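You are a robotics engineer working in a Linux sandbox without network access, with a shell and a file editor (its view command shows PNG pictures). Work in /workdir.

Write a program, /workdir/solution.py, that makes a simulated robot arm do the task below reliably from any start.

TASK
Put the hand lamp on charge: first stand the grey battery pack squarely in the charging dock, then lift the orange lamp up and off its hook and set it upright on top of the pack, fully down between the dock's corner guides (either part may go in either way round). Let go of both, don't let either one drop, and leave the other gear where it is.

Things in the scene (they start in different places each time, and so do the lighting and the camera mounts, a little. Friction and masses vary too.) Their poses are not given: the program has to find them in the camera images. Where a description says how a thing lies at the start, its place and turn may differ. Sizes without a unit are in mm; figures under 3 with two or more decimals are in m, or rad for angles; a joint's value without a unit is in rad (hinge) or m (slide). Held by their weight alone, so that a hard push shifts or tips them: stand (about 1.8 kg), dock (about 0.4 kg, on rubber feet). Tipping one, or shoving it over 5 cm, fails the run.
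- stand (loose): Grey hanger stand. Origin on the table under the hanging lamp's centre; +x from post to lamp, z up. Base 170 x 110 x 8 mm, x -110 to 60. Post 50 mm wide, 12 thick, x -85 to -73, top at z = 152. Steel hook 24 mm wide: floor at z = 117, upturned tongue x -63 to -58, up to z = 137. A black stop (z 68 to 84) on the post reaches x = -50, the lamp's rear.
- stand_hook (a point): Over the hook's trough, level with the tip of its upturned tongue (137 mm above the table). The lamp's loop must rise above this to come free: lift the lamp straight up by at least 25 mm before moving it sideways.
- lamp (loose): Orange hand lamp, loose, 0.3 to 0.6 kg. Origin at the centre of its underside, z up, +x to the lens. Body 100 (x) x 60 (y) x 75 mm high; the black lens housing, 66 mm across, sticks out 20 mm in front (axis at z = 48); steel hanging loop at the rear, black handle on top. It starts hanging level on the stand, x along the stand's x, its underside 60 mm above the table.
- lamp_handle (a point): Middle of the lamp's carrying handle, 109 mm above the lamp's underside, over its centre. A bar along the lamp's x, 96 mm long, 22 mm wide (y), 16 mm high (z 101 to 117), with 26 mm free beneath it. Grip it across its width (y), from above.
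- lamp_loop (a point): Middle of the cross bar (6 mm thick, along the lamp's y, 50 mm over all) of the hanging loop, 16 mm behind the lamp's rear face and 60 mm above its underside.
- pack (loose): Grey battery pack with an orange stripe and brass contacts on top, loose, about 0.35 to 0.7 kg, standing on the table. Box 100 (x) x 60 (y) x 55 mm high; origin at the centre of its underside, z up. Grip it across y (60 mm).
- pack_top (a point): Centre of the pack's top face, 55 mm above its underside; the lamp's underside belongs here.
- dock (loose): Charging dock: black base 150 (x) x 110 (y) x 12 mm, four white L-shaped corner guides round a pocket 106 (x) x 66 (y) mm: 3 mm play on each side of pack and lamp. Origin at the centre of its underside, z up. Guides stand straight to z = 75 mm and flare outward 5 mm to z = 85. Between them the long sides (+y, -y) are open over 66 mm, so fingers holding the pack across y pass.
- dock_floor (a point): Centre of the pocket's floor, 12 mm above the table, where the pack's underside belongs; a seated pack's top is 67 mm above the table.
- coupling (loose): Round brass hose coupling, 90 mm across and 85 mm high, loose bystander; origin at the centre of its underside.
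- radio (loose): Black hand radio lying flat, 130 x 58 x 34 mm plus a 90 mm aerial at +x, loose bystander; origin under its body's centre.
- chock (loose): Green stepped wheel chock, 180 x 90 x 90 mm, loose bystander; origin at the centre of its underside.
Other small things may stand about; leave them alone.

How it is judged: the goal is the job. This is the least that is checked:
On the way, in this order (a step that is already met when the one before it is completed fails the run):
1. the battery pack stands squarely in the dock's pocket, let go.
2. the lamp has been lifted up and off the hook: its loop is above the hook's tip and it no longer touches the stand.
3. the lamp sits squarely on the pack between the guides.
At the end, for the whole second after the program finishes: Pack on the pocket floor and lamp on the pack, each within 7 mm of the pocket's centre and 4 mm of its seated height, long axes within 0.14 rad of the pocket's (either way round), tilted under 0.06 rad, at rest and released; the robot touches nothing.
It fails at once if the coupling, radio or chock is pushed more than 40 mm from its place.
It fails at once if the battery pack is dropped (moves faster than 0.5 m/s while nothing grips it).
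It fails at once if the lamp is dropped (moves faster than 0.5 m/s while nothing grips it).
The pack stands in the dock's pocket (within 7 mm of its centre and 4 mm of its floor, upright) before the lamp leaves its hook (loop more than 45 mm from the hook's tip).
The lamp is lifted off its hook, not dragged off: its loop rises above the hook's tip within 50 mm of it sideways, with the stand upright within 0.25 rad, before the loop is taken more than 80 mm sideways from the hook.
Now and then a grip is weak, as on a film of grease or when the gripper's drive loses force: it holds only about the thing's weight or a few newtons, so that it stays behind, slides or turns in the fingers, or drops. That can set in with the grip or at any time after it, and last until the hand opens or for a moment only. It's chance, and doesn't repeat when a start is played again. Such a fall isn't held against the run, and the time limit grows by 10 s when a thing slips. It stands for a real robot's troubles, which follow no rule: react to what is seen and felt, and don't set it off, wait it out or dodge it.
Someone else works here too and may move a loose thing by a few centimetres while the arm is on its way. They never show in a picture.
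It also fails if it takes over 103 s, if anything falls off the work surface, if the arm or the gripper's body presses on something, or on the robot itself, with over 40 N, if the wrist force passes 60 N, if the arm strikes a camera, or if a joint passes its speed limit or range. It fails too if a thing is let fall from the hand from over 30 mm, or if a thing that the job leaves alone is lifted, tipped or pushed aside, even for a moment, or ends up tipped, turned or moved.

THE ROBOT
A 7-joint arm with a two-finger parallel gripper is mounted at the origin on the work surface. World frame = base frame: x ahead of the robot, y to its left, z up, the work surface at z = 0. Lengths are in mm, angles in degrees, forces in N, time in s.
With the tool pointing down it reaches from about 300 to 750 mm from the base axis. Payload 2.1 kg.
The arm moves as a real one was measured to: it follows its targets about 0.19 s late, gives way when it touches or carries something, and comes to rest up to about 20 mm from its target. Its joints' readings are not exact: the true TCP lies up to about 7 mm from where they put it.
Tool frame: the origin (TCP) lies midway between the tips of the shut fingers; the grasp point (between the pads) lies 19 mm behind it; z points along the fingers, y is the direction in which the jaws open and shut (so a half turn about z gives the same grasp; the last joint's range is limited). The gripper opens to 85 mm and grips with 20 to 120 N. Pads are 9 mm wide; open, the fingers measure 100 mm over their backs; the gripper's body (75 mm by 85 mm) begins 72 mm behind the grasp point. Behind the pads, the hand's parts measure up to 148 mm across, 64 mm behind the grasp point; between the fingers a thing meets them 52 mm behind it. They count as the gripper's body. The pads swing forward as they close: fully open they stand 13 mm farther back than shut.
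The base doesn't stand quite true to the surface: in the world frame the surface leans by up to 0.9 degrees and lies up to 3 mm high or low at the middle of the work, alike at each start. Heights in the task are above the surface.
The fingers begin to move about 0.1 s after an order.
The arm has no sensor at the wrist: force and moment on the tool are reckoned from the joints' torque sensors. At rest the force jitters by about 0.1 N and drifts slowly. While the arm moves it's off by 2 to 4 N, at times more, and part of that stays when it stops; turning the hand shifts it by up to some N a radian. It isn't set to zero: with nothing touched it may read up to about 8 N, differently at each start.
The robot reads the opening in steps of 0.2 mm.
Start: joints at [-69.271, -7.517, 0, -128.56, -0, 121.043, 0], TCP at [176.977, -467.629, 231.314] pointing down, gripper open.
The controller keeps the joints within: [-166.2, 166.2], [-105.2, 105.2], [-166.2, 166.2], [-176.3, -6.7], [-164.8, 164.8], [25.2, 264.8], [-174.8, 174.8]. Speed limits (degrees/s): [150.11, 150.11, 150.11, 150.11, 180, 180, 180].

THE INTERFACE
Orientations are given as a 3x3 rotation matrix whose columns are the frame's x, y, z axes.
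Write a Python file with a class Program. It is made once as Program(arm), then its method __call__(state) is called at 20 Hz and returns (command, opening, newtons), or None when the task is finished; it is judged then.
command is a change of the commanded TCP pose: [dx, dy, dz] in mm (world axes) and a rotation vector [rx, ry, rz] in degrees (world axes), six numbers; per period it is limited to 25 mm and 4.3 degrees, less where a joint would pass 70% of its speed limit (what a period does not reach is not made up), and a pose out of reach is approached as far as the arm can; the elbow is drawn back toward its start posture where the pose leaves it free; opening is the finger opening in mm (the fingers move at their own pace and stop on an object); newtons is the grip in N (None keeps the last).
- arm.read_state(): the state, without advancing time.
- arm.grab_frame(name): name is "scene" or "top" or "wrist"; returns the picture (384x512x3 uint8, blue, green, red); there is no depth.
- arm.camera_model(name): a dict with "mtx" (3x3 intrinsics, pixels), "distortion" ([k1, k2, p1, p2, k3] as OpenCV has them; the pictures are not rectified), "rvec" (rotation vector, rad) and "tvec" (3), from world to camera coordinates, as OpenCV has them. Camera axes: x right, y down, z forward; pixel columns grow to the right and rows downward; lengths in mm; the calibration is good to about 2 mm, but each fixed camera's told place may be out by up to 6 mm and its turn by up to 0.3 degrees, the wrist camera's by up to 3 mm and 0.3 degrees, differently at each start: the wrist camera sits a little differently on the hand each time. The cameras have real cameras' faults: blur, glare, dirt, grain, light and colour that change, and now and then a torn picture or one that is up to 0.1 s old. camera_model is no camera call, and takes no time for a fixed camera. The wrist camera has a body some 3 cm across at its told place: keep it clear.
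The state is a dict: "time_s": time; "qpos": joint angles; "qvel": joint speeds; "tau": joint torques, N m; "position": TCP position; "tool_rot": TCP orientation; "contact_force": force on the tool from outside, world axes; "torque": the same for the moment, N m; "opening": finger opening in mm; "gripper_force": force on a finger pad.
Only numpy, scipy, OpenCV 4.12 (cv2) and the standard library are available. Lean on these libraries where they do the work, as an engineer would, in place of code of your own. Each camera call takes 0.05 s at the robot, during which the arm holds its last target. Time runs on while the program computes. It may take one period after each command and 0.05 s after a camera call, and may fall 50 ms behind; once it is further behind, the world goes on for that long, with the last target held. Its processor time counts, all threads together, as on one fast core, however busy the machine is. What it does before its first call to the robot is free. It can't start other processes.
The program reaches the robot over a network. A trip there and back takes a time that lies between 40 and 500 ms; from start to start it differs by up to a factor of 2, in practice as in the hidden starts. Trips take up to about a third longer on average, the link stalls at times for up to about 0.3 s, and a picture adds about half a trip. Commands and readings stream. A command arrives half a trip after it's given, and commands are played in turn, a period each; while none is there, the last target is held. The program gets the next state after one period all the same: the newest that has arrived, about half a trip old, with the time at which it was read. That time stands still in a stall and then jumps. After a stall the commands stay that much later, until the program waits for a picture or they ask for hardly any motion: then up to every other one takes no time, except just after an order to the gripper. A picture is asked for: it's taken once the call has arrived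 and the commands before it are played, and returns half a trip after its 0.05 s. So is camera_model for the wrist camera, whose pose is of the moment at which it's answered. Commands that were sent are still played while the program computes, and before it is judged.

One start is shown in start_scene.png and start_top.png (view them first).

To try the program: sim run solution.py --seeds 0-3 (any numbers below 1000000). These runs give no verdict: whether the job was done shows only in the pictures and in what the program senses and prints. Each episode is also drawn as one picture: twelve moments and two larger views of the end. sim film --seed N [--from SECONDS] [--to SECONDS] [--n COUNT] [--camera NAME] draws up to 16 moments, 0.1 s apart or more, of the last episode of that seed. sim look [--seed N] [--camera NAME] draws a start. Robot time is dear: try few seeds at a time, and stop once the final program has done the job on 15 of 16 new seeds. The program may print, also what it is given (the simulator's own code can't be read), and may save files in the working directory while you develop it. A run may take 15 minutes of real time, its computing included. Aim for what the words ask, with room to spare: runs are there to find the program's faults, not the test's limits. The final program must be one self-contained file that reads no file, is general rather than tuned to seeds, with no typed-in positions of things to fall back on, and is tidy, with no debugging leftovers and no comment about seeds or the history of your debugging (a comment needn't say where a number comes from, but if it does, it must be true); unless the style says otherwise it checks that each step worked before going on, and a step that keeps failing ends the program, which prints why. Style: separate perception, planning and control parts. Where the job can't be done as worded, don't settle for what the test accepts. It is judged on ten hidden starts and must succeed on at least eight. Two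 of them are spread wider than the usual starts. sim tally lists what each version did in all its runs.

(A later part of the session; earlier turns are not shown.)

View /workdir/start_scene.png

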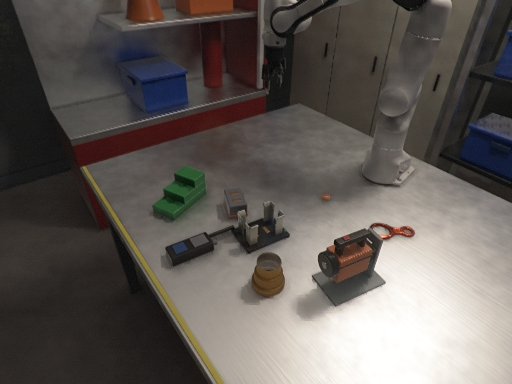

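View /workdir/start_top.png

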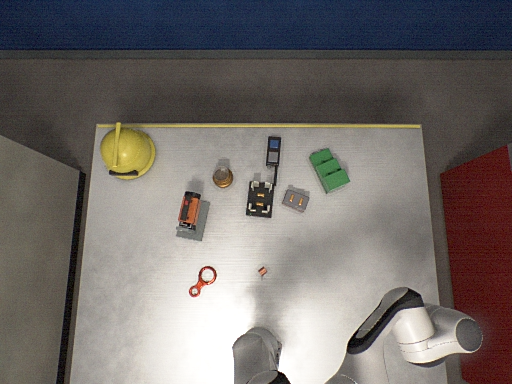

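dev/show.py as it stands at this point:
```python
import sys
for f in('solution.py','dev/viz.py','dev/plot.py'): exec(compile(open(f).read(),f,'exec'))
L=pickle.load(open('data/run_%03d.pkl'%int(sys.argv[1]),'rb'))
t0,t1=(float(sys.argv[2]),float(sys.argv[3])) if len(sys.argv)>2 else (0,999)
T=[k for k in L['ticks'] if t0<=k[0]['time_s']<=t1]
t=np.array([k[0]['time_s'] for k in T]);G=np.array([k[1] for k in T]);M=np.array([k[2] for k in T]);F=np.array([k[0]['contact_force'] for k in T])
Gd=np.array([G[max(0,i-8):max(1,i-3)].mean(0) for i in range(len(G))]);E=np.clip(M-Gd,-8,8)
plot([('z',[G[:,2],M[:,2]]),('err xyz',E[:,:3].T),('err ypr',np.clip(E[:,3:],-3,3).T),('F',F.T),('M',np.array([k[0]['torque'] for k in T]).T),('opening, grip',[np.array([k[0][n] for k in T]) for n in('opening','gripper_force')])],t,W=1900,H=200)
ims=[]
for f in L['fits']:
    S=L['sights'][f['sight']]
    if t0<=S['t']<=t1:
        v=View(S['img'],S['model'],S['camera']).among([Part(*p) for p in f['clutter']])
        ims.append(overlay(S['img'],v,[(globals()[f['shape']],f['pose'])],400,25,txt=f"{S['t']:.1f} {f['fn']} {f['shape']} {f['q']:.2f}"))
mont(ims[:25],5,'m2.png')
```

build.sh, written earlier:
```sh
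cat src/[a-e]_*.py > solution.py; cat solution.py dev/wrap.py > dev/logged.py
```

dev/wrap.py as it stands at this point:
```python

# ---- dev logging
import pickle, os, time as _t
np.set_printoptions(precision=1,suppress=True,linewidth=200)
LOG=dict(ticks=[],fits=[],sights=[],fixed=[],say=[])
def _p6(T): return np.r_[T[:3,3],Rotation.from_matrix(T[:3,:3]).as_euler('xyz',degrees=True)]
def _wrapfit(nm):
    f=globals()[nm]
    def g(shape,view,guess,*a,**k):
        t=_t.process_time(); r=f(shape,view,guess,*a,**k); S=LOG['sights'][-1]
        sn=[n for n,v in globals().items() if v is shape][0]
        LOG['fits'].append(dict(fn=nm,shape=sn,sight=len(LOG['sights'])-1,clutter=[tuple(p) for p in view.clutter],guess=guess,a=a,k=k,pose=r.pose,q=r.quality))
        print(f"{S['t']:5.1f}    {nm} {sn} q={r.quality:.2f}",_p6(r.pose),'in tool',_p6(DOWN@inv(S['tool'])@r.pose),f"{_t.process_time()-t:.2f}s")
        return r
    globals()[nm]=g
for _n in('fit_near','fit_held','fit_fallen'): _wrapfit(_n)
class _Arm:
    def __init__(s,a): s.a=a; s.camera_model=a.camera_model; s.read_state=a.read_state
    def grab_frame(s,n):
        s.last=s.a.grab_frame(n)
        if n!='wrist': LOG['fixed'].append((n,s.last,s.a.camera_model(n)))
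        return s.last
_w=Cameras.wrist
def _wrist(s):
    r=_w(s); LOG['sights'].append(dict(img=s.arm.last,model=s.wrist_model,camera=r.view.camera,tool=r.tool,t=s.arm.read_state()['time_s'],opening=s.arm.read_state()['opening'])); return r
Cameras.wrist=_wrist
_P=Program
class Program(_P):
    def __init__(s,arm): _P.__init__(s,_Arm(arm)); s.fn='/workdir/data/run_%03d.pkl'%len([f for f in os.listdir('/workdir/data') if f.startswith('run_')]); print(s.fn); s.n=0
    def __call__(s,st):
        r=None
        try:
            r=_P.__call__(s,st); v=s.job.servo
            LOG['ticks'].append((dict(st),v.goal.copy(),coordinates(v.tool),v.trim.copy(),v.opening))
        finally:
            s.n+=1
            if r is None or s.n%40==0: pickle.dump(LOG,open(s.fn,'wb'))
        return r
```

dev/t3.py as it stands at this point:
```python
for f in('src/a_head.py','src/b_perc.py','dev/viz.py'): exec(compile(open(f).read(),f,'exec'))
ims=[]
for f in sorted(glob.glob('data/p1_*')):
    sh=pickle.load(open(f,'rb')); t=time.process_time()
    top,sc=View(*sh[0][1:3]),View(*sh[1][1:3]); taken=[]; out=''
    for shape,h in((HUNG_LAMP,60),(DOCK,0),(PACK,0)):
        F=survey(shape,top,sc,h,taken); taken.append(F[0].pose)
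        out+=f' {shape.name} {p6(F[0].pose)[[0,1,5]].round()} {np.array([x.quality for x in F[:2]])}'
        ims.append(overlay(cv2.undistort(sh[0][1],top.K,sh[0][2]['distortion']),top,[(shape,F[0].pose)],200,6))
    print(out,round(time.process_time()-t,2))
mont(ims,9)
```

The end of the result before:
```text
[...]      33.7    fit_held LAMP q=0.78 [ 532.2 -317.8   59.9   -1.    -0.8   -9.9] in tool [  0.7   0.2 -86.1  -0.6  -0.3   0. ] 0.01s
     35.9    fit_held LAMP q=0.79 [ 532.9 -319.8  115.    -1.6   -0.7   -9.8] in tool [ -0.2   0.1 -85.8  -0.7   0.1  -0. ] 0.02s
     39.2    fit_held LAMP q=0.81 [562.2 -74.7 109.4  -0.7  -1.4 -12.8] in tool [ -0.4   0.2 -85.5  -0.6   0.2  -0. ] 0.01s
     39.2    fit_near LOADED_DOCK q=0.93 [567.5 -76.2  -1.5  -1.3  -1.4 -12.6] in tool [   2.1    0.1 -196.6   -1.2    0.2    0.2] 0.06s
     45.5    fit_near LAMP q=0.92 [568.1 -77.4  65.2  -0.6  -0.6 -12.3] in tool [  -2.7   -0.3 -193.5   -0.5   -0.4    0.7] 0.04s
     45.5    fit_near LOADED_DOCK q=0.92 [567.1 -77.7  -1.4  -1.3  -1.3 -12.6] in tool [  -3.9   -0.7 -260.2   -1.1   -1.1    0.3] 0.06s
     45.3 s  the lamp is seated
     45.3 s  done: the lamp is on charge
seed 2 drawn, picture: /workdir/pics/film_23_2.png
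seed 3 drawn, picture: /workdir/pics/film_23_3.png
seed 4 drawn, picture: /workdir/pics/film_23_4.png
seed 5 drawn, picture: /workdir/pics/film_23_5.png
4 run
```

```bash
cd /workdir; python3 - <<'E'
s=open('dev/wrap.py').read()
s=s.replace("""s.fn='/workdir/data/run_%03d.pkl'%len([f for f in os.listdir('/workdir/data') if f.startswith('run_')])""","""s.fn='/workdir/data/run_%03d.pkl'%int.from_bytes(os.urandom(2),'big')""")
open('dev/wrap.py','w').write(s)
E
sh build.sh; cat > r.sh <<'E'
sim run ${2:-dev/logged.py} --seeds $1 > data/out_$1.txt 2>&1; grep -v "  fit_" data/out_$1.txt | grep -v printed: | sed 's/(forces smoothed.*limit)//'
E
sh r.sh 6-13
```

```text
seed 6: ran (54.21 s, 1.98 s of it while the program computed)
  peaks : {'wrist_N': 10.19, 'joint_speed': 0.31}
    /workdir/data/run_49336.pkl
     31.1 s  the pack is seated
     52.5 s  the lamp is seated
     52.5 s  done: the lamp is on charge
seed 7: ran (49.05 s, 1.82 s of it while the program computed)
  peaks : {'wrist_N': 13.47, 'joint_speed': 0.35}
    /workdir/data/run_57861.pkl
     25.6 s  the pack is seated
     47.4 s  the lamp is seated
     47.4 s  done: the lamp is on charge
seed 8: ran (50.75 s, 1.0 s of it while the program computed)
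  peaks : {'wrist_N': 11.89, 'joint_speed': 0.32}; upsets: ['pack was moved 16 mm at 10.3 s']
    /workdir/data/run_26383.pkl
     31.0 s  the pack is seated
     49.1 s  the lamp is seated
     49.1 s  done: the lamp is on charge
seed 9: ran (50.76 s, 1.81 s of it while the program computed)
  peaks : {'wrist_N': 13.98, 'joint_speed': 0.35}; upsets: ['pack was moved 22 mm at 8.7 s']
    /workdir/data/run_3359.pkl
     27.1 s  the pack is seated
     48.9 s  the lamp is seated
     48.9 s  done: the lamp is on charge
seed 10: ran (51.57 s, 1.54 s of it while the program computed)
  peaks : {'wrist_N': 12.27, 'joint_speed': 0.32}
    /workdir/data/run_61777.pkl
     28.7 s  the pack is seated
     49.9 s  the lamp is seated
     49.9 s  done: the lamp is on charge
seed 11: ran (45.6 s, 1.61 s of it while the program computed)
  peaks : {'wrist_N': 14.07, 'joint_speed': 0.39}
    /workdir/data/run_54740.pkl
     25.9 s  the pack is seated
     43.9 s  the lamp is seated
     43.9 s  done: the lamp is on charge
seed 12: ran (49.28 s, 1.62 s of it while the program computed)
  peaks : {'wrist_N': 11.13, 'joint_speed': 0.32}
    /workdir/data/run_61048.pkl
     26.4 s  the pack is seated
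     47.6 s  the lamp is seated
     47.6 s  done: the lamp is on charge
seed 13: ran (59.27 s, 1.73 s of it while the program computed)
  peaks : {'wrist_N': 15.19, 'joint_speed': 0.32}; upsets: ['pack was moved 32 mm at 3.8 s']
    /workdir/data/run_36573.pkl
     28.4 s  the pack is seated
     38.3 s  the lamp slides in the fingers
     57.5 s  the lamp is seated
     57.5 s  done: the lamp is on charge
seed 6 drawn, picture: /workdir/pics/film_31_6.png
seed 7 drawn, picture: /workdir/pics/film_31_7.png
seed 8 drawn, picture: /workdir/pics/film_31_8.png
seed 9 drawn, picture: /workdir/pics/film_31_9.png
seed 10 drawn, picture: /workdir/pics/film_31_10.png
seed 11 drawn, picture: /workdir/pics/film_31_11.png
seed 12 drawn, picture: /workdir/pics/film_31_12.png
seed 13 drawn, picture: /workdir/pics/film_31_13.png
8 run
```

```bash
cd /workdir; awk '/^seed 13: /,/^seed 6 drawn/' data/out_6-13.txt | cut -c1-150; python3 dev/show.py 36573 28 60
```

View /workdir/m.png

View /workdir/m2.png

```text
seed 13: ran (59.27 s, 1.73 s of it while the program computed)
  peaks (forces smoothed over 0.04 s; joint_speed as a share of its limit): {'wrist_N': 15.19, 'joint_speed': 0.32}; upsets: ['pack was moved 32 mm at
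  printed:
    /workdir/data/run_36573.pkl
      5.6    fit_near DOCK q=0.87 [444.8 323.7  -1.8  -1.   -0.7  17.4] in tool [  -8.   -12.6 -210.9   -1.6   -0.7    1. ] 0.10s
      8.1    fit_near PACK q=0.94 [475.1  50.3  -3.2  -0.7  -1.3 -26. ] in tool [   1.4  -38.7 -219.1   -0.5   -1.8    0.2] 0.06s
     10.2    fit_near PACK q=0.92 [473.5  53.8  -2.1   0.5  -0.9 -25.7] in tool [   0.4    5.8 -104.4    1.5    0.3    0.2] 0.08s
     13.5    fit_held PACK q=0.87 [475.1  57.9  -0.3   0.8  -1.2 -25.1] in tool [ -2.8   2.4 -16.5   0.2  -0.1   0.6] 0.02s
     15.7    fit_held PACK q=0.90 [476.2  57.9 107.3   0.9  -1.1 -25.2] in tool [ -3.1   2.6 -16.3   0.4   0.1   0.6] 0.02s
     19.1    fit_held PACK q=0.90 [446.3 323.9 107.   -1.2  -0.6  17.3] in tool [ -3.6   2.7 -15.9   0.4   0.3   0.2] 0.02s
     19.1    fit_near DOCK q=0.71 [442.3 324.5  -1.6  -1.    0.   17.5] in tool [  -9.     7.6 -124.3    0.7    0.9    0.5] 0.06s
     28.7    fit_near PACK q=0.77 [445.4 324.3  11.9  -0.4   0.   17.4] in tool [  -1.    -2.5 -220.8   -0.4    0.2   -0.1] 0.04s
     28.7    fit_near DOCK q=0.82 [444.7 324.1  -2.4  -0.9  -1.1  17.4] in tool [  -1.8   -2.5 -235.2   -0.9   -1.    -0.1] 0.06s
     28.4 s  the pack is seated
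     32.0    fit_near HUNG_LAMP q=0.63 [ 441.7 -227.8   60.8    1.    -0.4  -11.1] in tool [  -3.    -5.3 -189.     1.    -0.4    1.8] 0.07s
     33.7    fit_near HUNG_LAMP q=0.78 [ 441.2 -228.9   60.4   -0.4   -0.4  -11. ] in tool [   2.3   -0.4 -138.5   -1.6   -0.4    0.2] 0.05s
     36.5    fit_held LAMP q=0.78 [ 442.4 -228.1   60.5   -0.9   -0.8  -10.9] in tool [  0.3   1.2 -87.3  -0.5  -0.5   0. ] 0.01s
     38.6    fit_held LAMP q=0.74 [ 446.2 -226.4   99.7    0.9   -3.6  -11.4] in tool [  3.5   4.1 -98.8   1.3  -3.   -0.4] 0.02s
     38.3 s  the lamp slides in the fingers
     47.5    fit_held LAMP q=0.73 [435.5 322.  107.5  -2.3   3.3  17.4] in tool [ -5.3   2.6 -99.2   0.2   1.4  -0. ] 0.22s
     47.5    fit_near LOADED_DOCK q=0.73 [441.3 323.4  -3.    1.    0.7  16.5] in tool [   4.2    7.  -209.4    3.6   -1.1   -1. ] 0.08s
     49.4    fit_held LAMP q=0.80 [442.7 320.  107.8   0.9  -0.1  16.1] in tool [ -5.1   2.6 -99.1   0.2   0.7  -0.1] 0.02s
     49.4    fit_near LOADED_DOCK q=0.72 [444.5 323.8  -1.7  -1.2  -1.1  17.3] in tool [  -3.7    4.6 -208.7   -1.8   -0.4    1.1] 0.10s
     51.2    fit_held LAMP q=0.82 [441.1 326.  108.2  -1.2  -1.2  17.5] in tool [ -5.    2.6 -99.3   0.2   0.6   0.1] 0.02s
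     51.2    fit_near LOADED_DOCK q=0.75 [441.1 323.3   1.7  -1.2   0.9  17.3] in tool [  -9.2    2.6 -205.7    0.2    2.7   -0.1] 0.08s
     57.8    fit_near LAMP q=0.88 [445.2 324.6  66.3  -0.8  -0.2  17.5] in tool [   0.8   -1.5 -192.2   -0.9   -0.     0.3] 0.06s
     57.8    fit_near LOADED_DOCK q=0.77 [444.5 323.7  -3.3  -1.   -0.6  17.5] in tool [  -0.3   -2.2 -261.8   -1.1   -0.5    0.3] 0.08s
     57.5 s  the lamp is seated
     57.5 s  done: the lamp is on charge
seed 6 drawn, picture: /workdir/pics/film_31_6.png
```

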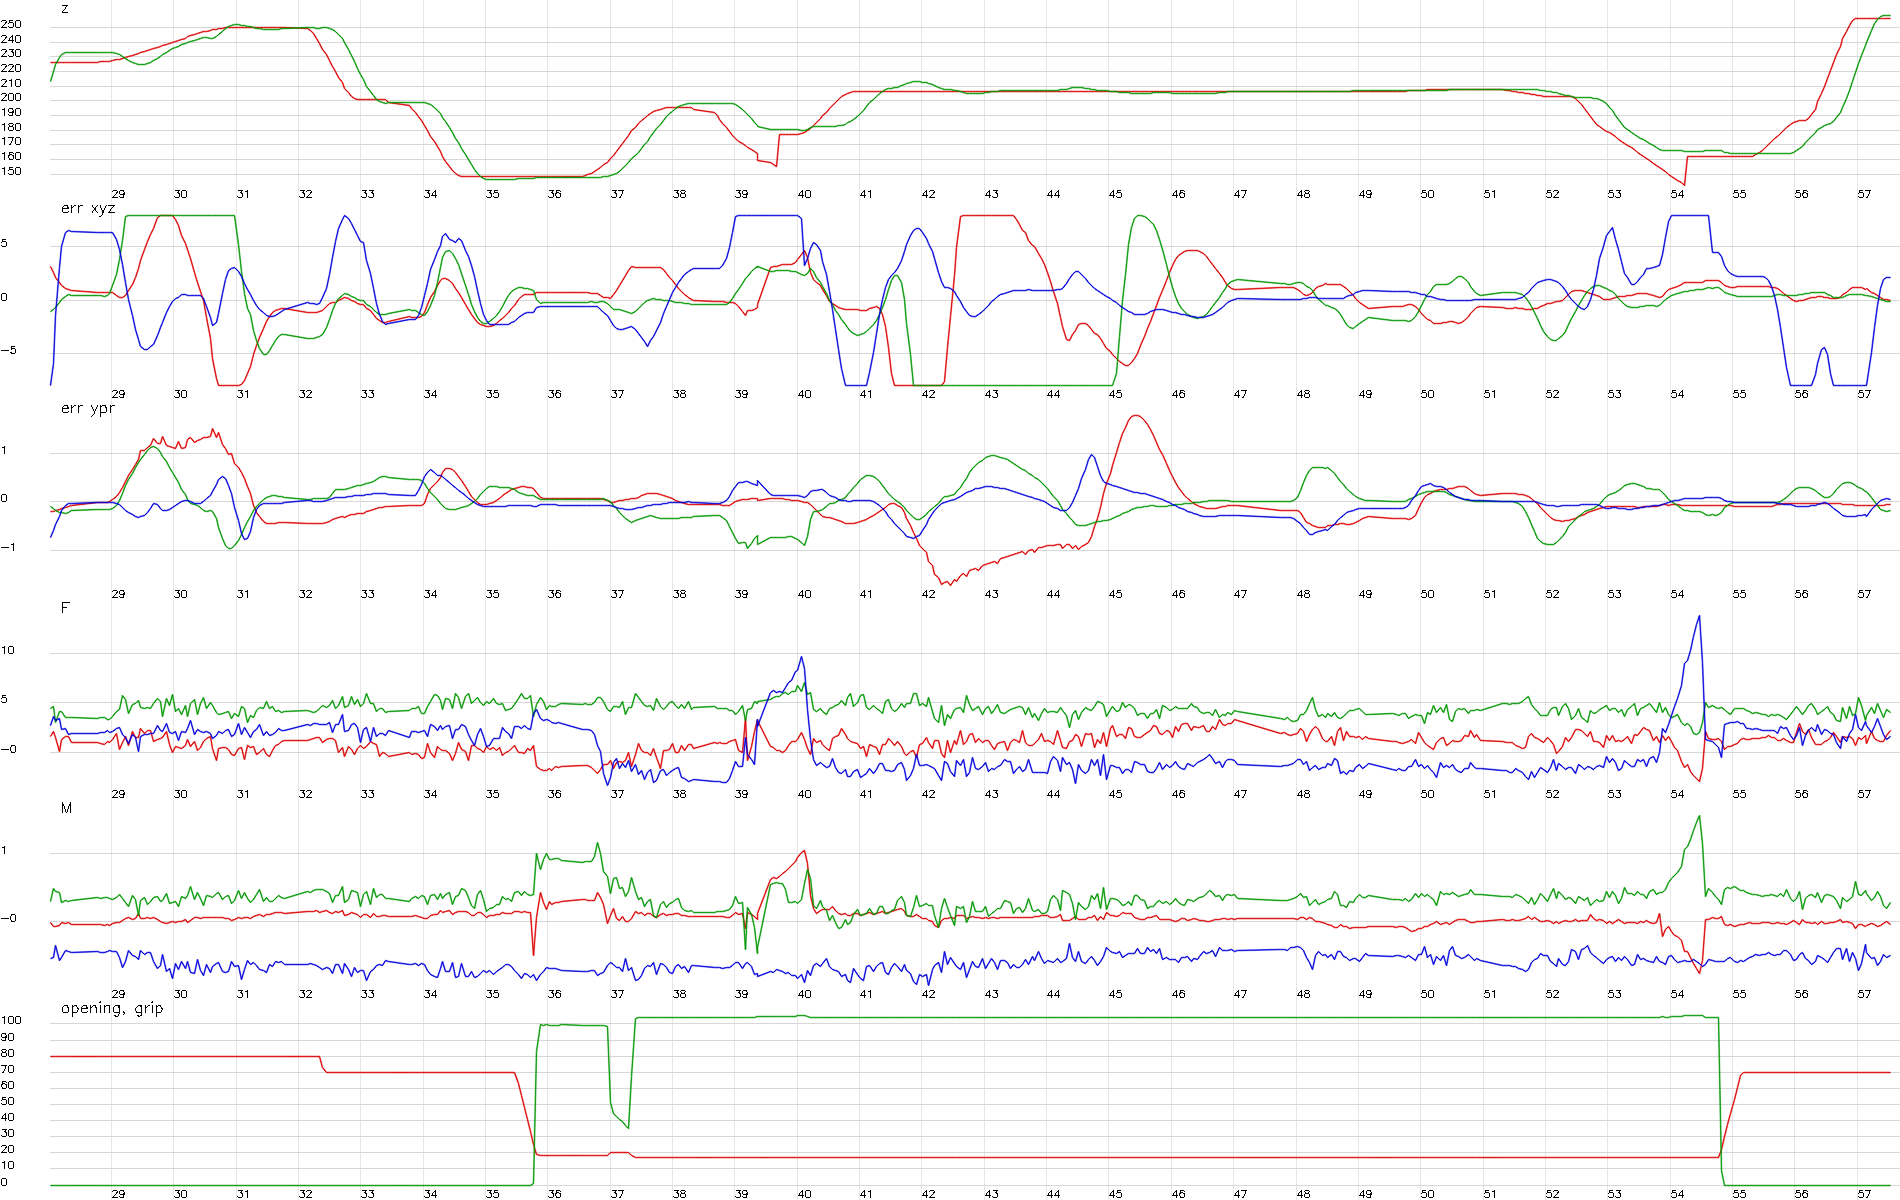

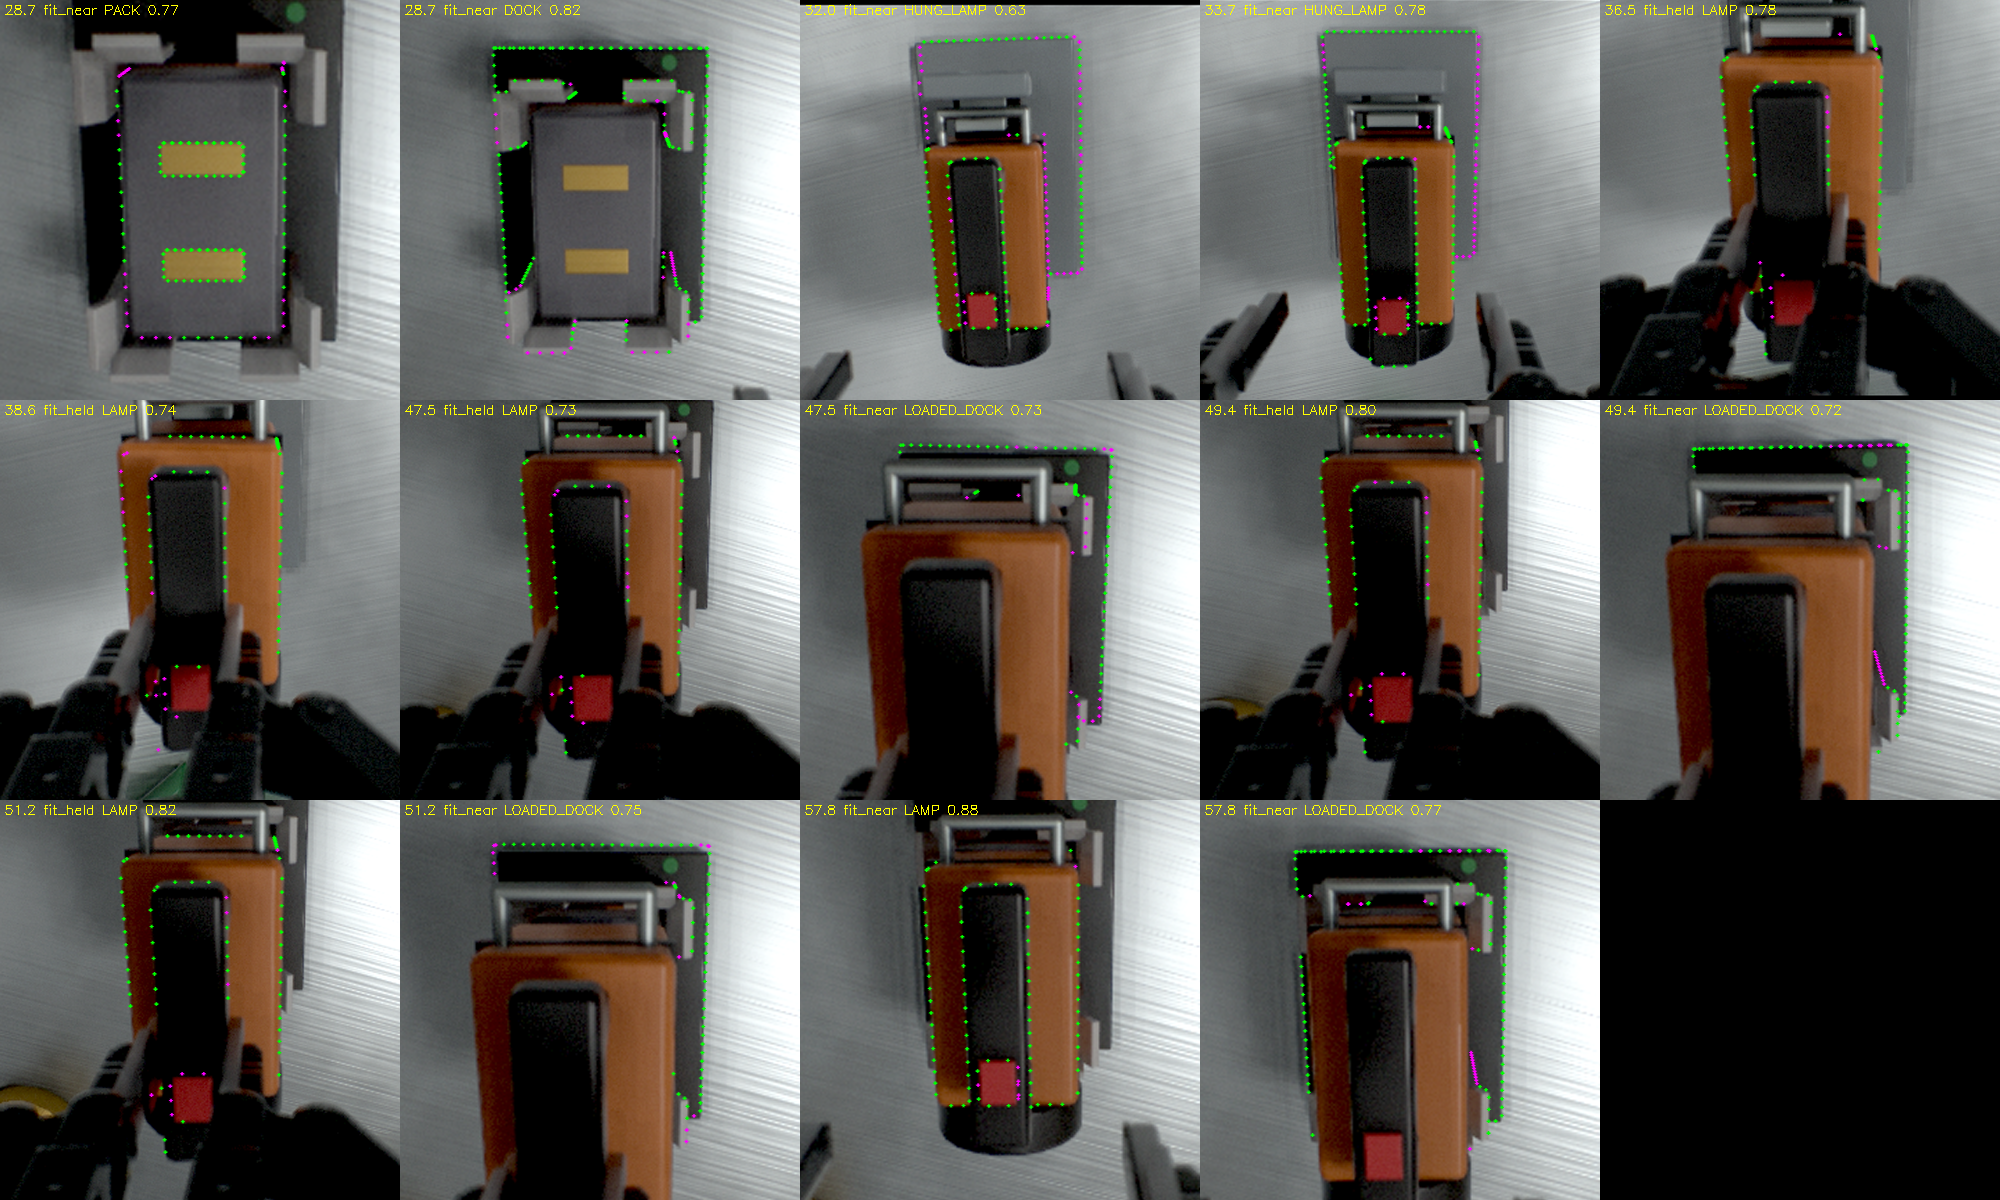

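```bash
cd /workdir; cat > dev/t5.py <<'E'
for f in('solution.py','dev/viz.py'): exec(compile(open(f).read(),f,'exec'))
for fn in sorted(glob.glob('data/run_*')):
    L=pickle.load(open(fn,'rb')); T=L['ticks']
    o=np.array([k[0]['opening'] for k in T]);g=np.array([k[0]['gripper_force'] for k in T]);c=np.array([k[4] for k in T])
    lab,n=ndimage.label(c==0); out=''
    for i in range(1,n+1):
        idx=np.flatnonzero(lab==i)[18:]
        if len(idx): out+=f' | open {o[idx].min():.1f}..{o[idx].max():.1f} F {g[idx].min():.0f}..{g[idx].max():.0f} T {len(idx)*.05:.1f}'
    print(fn,out, 'minq',{s:round(min(f['q'] for f in L['fits'] if f['shape']==s),2) for s in {f['shape'] for f in L['fits']}})
# false matches: wrong shape in each empty-hand view
import collections
Q=collections.defaultdict(list)
for fn in sorted(glob.glob('data/run_*'))[:8]:
    L=pickle.load(open(fn,'rb'))
    for f in (L['fits'][0],L['fits'][1],[f for f in L['fits'] if f['shape']=='HUNG_LAMP'][0]):
        S=L['sights'][f['sight']]; v=View(S['img'],S['model'],S['camera']).among(moved(hand_parts(S['opening']),S['tool']))
        for nm in('PACK','DOCK','LAMP'):
            if nm in f['shape']: continue
            g=at_height(levelled(f['pose']),0)
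            t=time.process_time();r=fit_fallen(globals()[nm],v,g,[0,20,65]);t=time.process_time()-t
            Q[nm,f['shape']].append((fit_near(globals()[nm],v,g).quality,r.quality,r.pose[2,3],t))
for k,v in Q.items(): print(k,np.array(v).T)
E
OMP_NUM_THREADS=1 python3 dev/t5.py
```

```text
data/run_000.pkl  | open 57.1..57.1 F 110..112 T 11.6 | open 18.4..18.4 F 98..100 T 9.4 minq {'LOADED_DOCK': 0.92, 'DOCK': 0.88, 'LAMP': 0.72, 'PACK': 0.73, 'HUNG_LAMP': 0.76}
data/run_001.pkl  | open 57.5..57.5 F 108..109 T 10.0 | open 18.8..18.8 F 98..100 T 11.3 minq {'LOADED_DOCK': 0.89, 'DOCK': 0.88, 'LAMP': 0.74, 'PACK': 0.83, 'HUNG_LAMP': 0.64}
data/run_26383.pkl  | open 57.1..57.1 F 109..111 T 11.5 | open 18.6..18.6 F 99..100 T 8.1 minq {'LOADED_DOCK': 0.91, 'DOCK': 0.86, 'LAMP': 0.75, 'PACK': 0.84, 'HUNG_LAMP': 0.79}
data/run_3359.pkl  | open 56.7..57.1 F 110..117 T 8.7 | open 18.6..18.6 F 99..101 T 10.0 minq {'LOADED_DOCK': 0.93, 'DOCK': 0.84, 'LAMP': 0.7, 'PACK': 0.83, 'HUNG_LAMP': 0.78}
data/run_36573.pkl  | open 57.1..57.1 F 109..111 T 10.7 | open 16.8..20.3 F 35..106 T 16.6 minq {'LOADED_DOCK': 0.72, 'DOCK': 0.71, 'LAMP': 0.73, 'PACK': 0.77, 'HUNG_LAMP': 0.63}
data/run_49336.pkl  | open 56.5..59.0 F 31..113 T 13.0 | open 18.6..18.6 F 98..100 T 10.3 minq {'LOADED_DOCK': 0.9, 'DOCK': 0.88, 'LAMP': 0.7, 'PACK': 0.8, 'HUNG_LAMP': 0.73}
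data/run_54740.pkl  | open 57.3..57.3 F 109..110 T 9.7 | open 18.8..18.8 F 98..100 T 7.9 minq {'LOADED_DOCK': 0.91, 'DOCK': 0.87, 'LAMP': 0.73, 'PACK': 0.84, 'HUNG_LAMP': 0.6}
data/run_57861.pkl  | open 57.1..57.1 F 110..111 T 9.2 | open 18.6..18.6 F 99..101 T 10.1 minq {'LOADED_DOCK': 0.82, 'DOCK': 0.83, 'LAMP': 0.68, 'PACK': 0.84, 'HUNG_LAMP': 0.72}
data/run_61048.pkl  | open 57.1..57.1 F 111..112 T 9.8 | open 18.4..18.4 F 98..100 T 9.8 minq {'LOADED_DOCK': 0.93, 'DOCK': 0.81, 'LAMP': 0.71, 'PACK': 0.79, 'HUNG_LAMP': 0.73}
data/run_61777.pkl  | open 57.5..57.5 F 108..110 T 11.2 | open 18.8..18.8 F 98..100 T 9.6 minq {'LOADED_DOCK': 0.92, 'DOCK': 0.85, 'LAMP': 0.78, 'PACK': 0.83, 'HUNG_LAMP': 0.76}
('PACK', 'DOCK') [[  0.83   0.8    0.79   0.71   0.8    0.8    0.71   0.79]
 [  0.82   0.78   0.78   0.79   0.78   0.74   0.83   0.79]
 [-32.44 -23.04 -22.85 -23.33 -24.   -16.72 -36.29 -22.03]
 [  0.27   0.19   0.2    0.21   0.21   0.2    0.19   0.2 ]]
('LAMP', 'DOCK') [[  0.26   0.25   0.15   0.23   0.26   0.23   0.16   0.2 ]
 [  0.27   0.26   0.31   0.3    0.29   0.3    0.29   0.19]
 [ 59.18   4.21 -27.16  58.6   58.75  62.16   4.31  26.48]
 [  0.28   0.25   0.26   0.25   0.33   0.27   0.24   0.27]]
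('DOCK', 'PACK') [[ 0.22  0.25  0.31  0.19  0.24  0.18  0.23  0.16]
 [ 0.34  0.34  0.41  0.33  0.37  0.1   0.35  0.36]
 [42.75 39.57 40.42 35.   40.91 21.06 39.95 29.45]
 [ 0.4   0.4   0.41  0.38  0.38  0.45  0.41  0.37]]
('LAMP', 'PACK') [[  0.31   0.31   0.26   0.19   0.4    0.2    0.21   0.21]
 [  0.28   0.25   0.25   0.26   0.43   0.25   0.32   0.32]
 [ -5.54 -11.48 -19.26   7.66  11.55  27.36  22.96  66.36]
 [  0.26   0.26   0.27   0.24   0.26   0.29   0.24   0.25]]
('PACK', 'HUNG_LAMP') [[ 0.32  0.28  0.28  0.27  0.36  0.27  0.29  0.31]
 [ 0.37  0.41  0.41  0.33  0.36  0.51  0.45  0.37]
 [36.48 83.77 65.07  7.6  91.29 92.59 57.63 68.52]
 [ 0.2   0.21  0.2   0.22  0.21  0.22  0.19  0.19]]
('DOCK', 'HUNG_LAMP') [[  0.2    0.22   0.19   0.33   0.31   0.27   0.28   0.2 ]
 [  0.26   0.19   0.22   0.31   0.28   0.31   0.21   0.35]
 [ 78.34   5.53 -24.1  -13.92   5.04   6.56 -26.44  86.13]
 [  0.39   0.44   0.37   0.37   0.38   0.38   0.37   0.39]]
```

```bash
cd /workdir; awk '/^seed 6: /,/^seed 7: /' data/out_6-13.txt | cut -c1-150 | head -16; python3 dev/show.py 49336 11 31
```

View /workdir/m.png

```text
seed 6: ran (54.21 s, 1.98 s of it while the program computed)
  peaks (forces smoothed over 0.04 s; joint_speed as a share of its limit): {'wrist_N': 10.19, 'joint_speed': 0.31}
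  printed:
    /workdir/data/run_49336.pkl
      5.6    fit_near DOCK q=0.94 [686.3 -33.3   3.4  -1.4  -0.7  19.3] in tool [  -3.2   -1.7 -206.5   -0.7   -0.7    0.8] 0.07s
      8.9    fit_near PACK q=0.84 [518.7 378.7  -1.8  -0.8   0.8 100.3] in tool [  -0.9   -6.3 -215.9   -0.6    0.2    1.2] 0.04s
     10.8    fit_near PACK q=0.80 [516.9 379.2  -0.9  -0.7   0.5 100.6] in tool [   1.7    0.2 -105.1   -0.1   -0.6    1. ] 0.04s
     14.1    fit_held PACK q=0.81 [515.9 380.9  -0.3  -1.    0.6 100.4] in tool [ -0.9   1.5 -18.1  -0.2   0.6   0.8] 0.01s
     16.3    fit_held PACK q=0.85 [517.2 381.3 106.2  -0.6   0.6 100.8] in tool [ -0.6   1.8 -22.    0.2   0.2   0. ] 0.01s
     20.9    fit_held PACK q=0.84 [688.8 -33.4 113.   -0.5  -1.   18.3] in tool [ -1.7   2.  -20.8   0.5   0.6   0.1] 0.01s
     20.9    fit_near DOCK q=0.91 [685.6 -32.4   4.6  -1.7  -0.7  19.4] in tool [  -7.4    5.9 -129.    -0.7    0.8    1.2] 0.06s
     22.6    fit_held PACK q=0.84 [683.1 -26.5 114.7  -1.1  -0.6  19.3] in tool [ -2.    1.9 -20.4   0.3   0.7   0.2] 0.02s
     22.6    fit_near DOCK q=0.89 [686.  -31.5   4.7  -1.7  -0.8  19.3] in tool [  -3.5   -1.  -130.5   -0.3    0.5    0.2] 0.06s
     31.3    fit_near PACK q=0.85 [686.1 -32.9  17.6   0.2   0.1  19.1] in tool [   2.4   -1.2 -218.5    0.5    0.1    0.5] 0.04s
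     31.3    fit_near DOCK q=0.88 [686.1 -33.7   3.7  -1.4  -1.   19.2] in tool [   2.2   -1.9 -232.4   -1.    -1.     0.6] 0.06s
     31.1 s  the pack is seated
```

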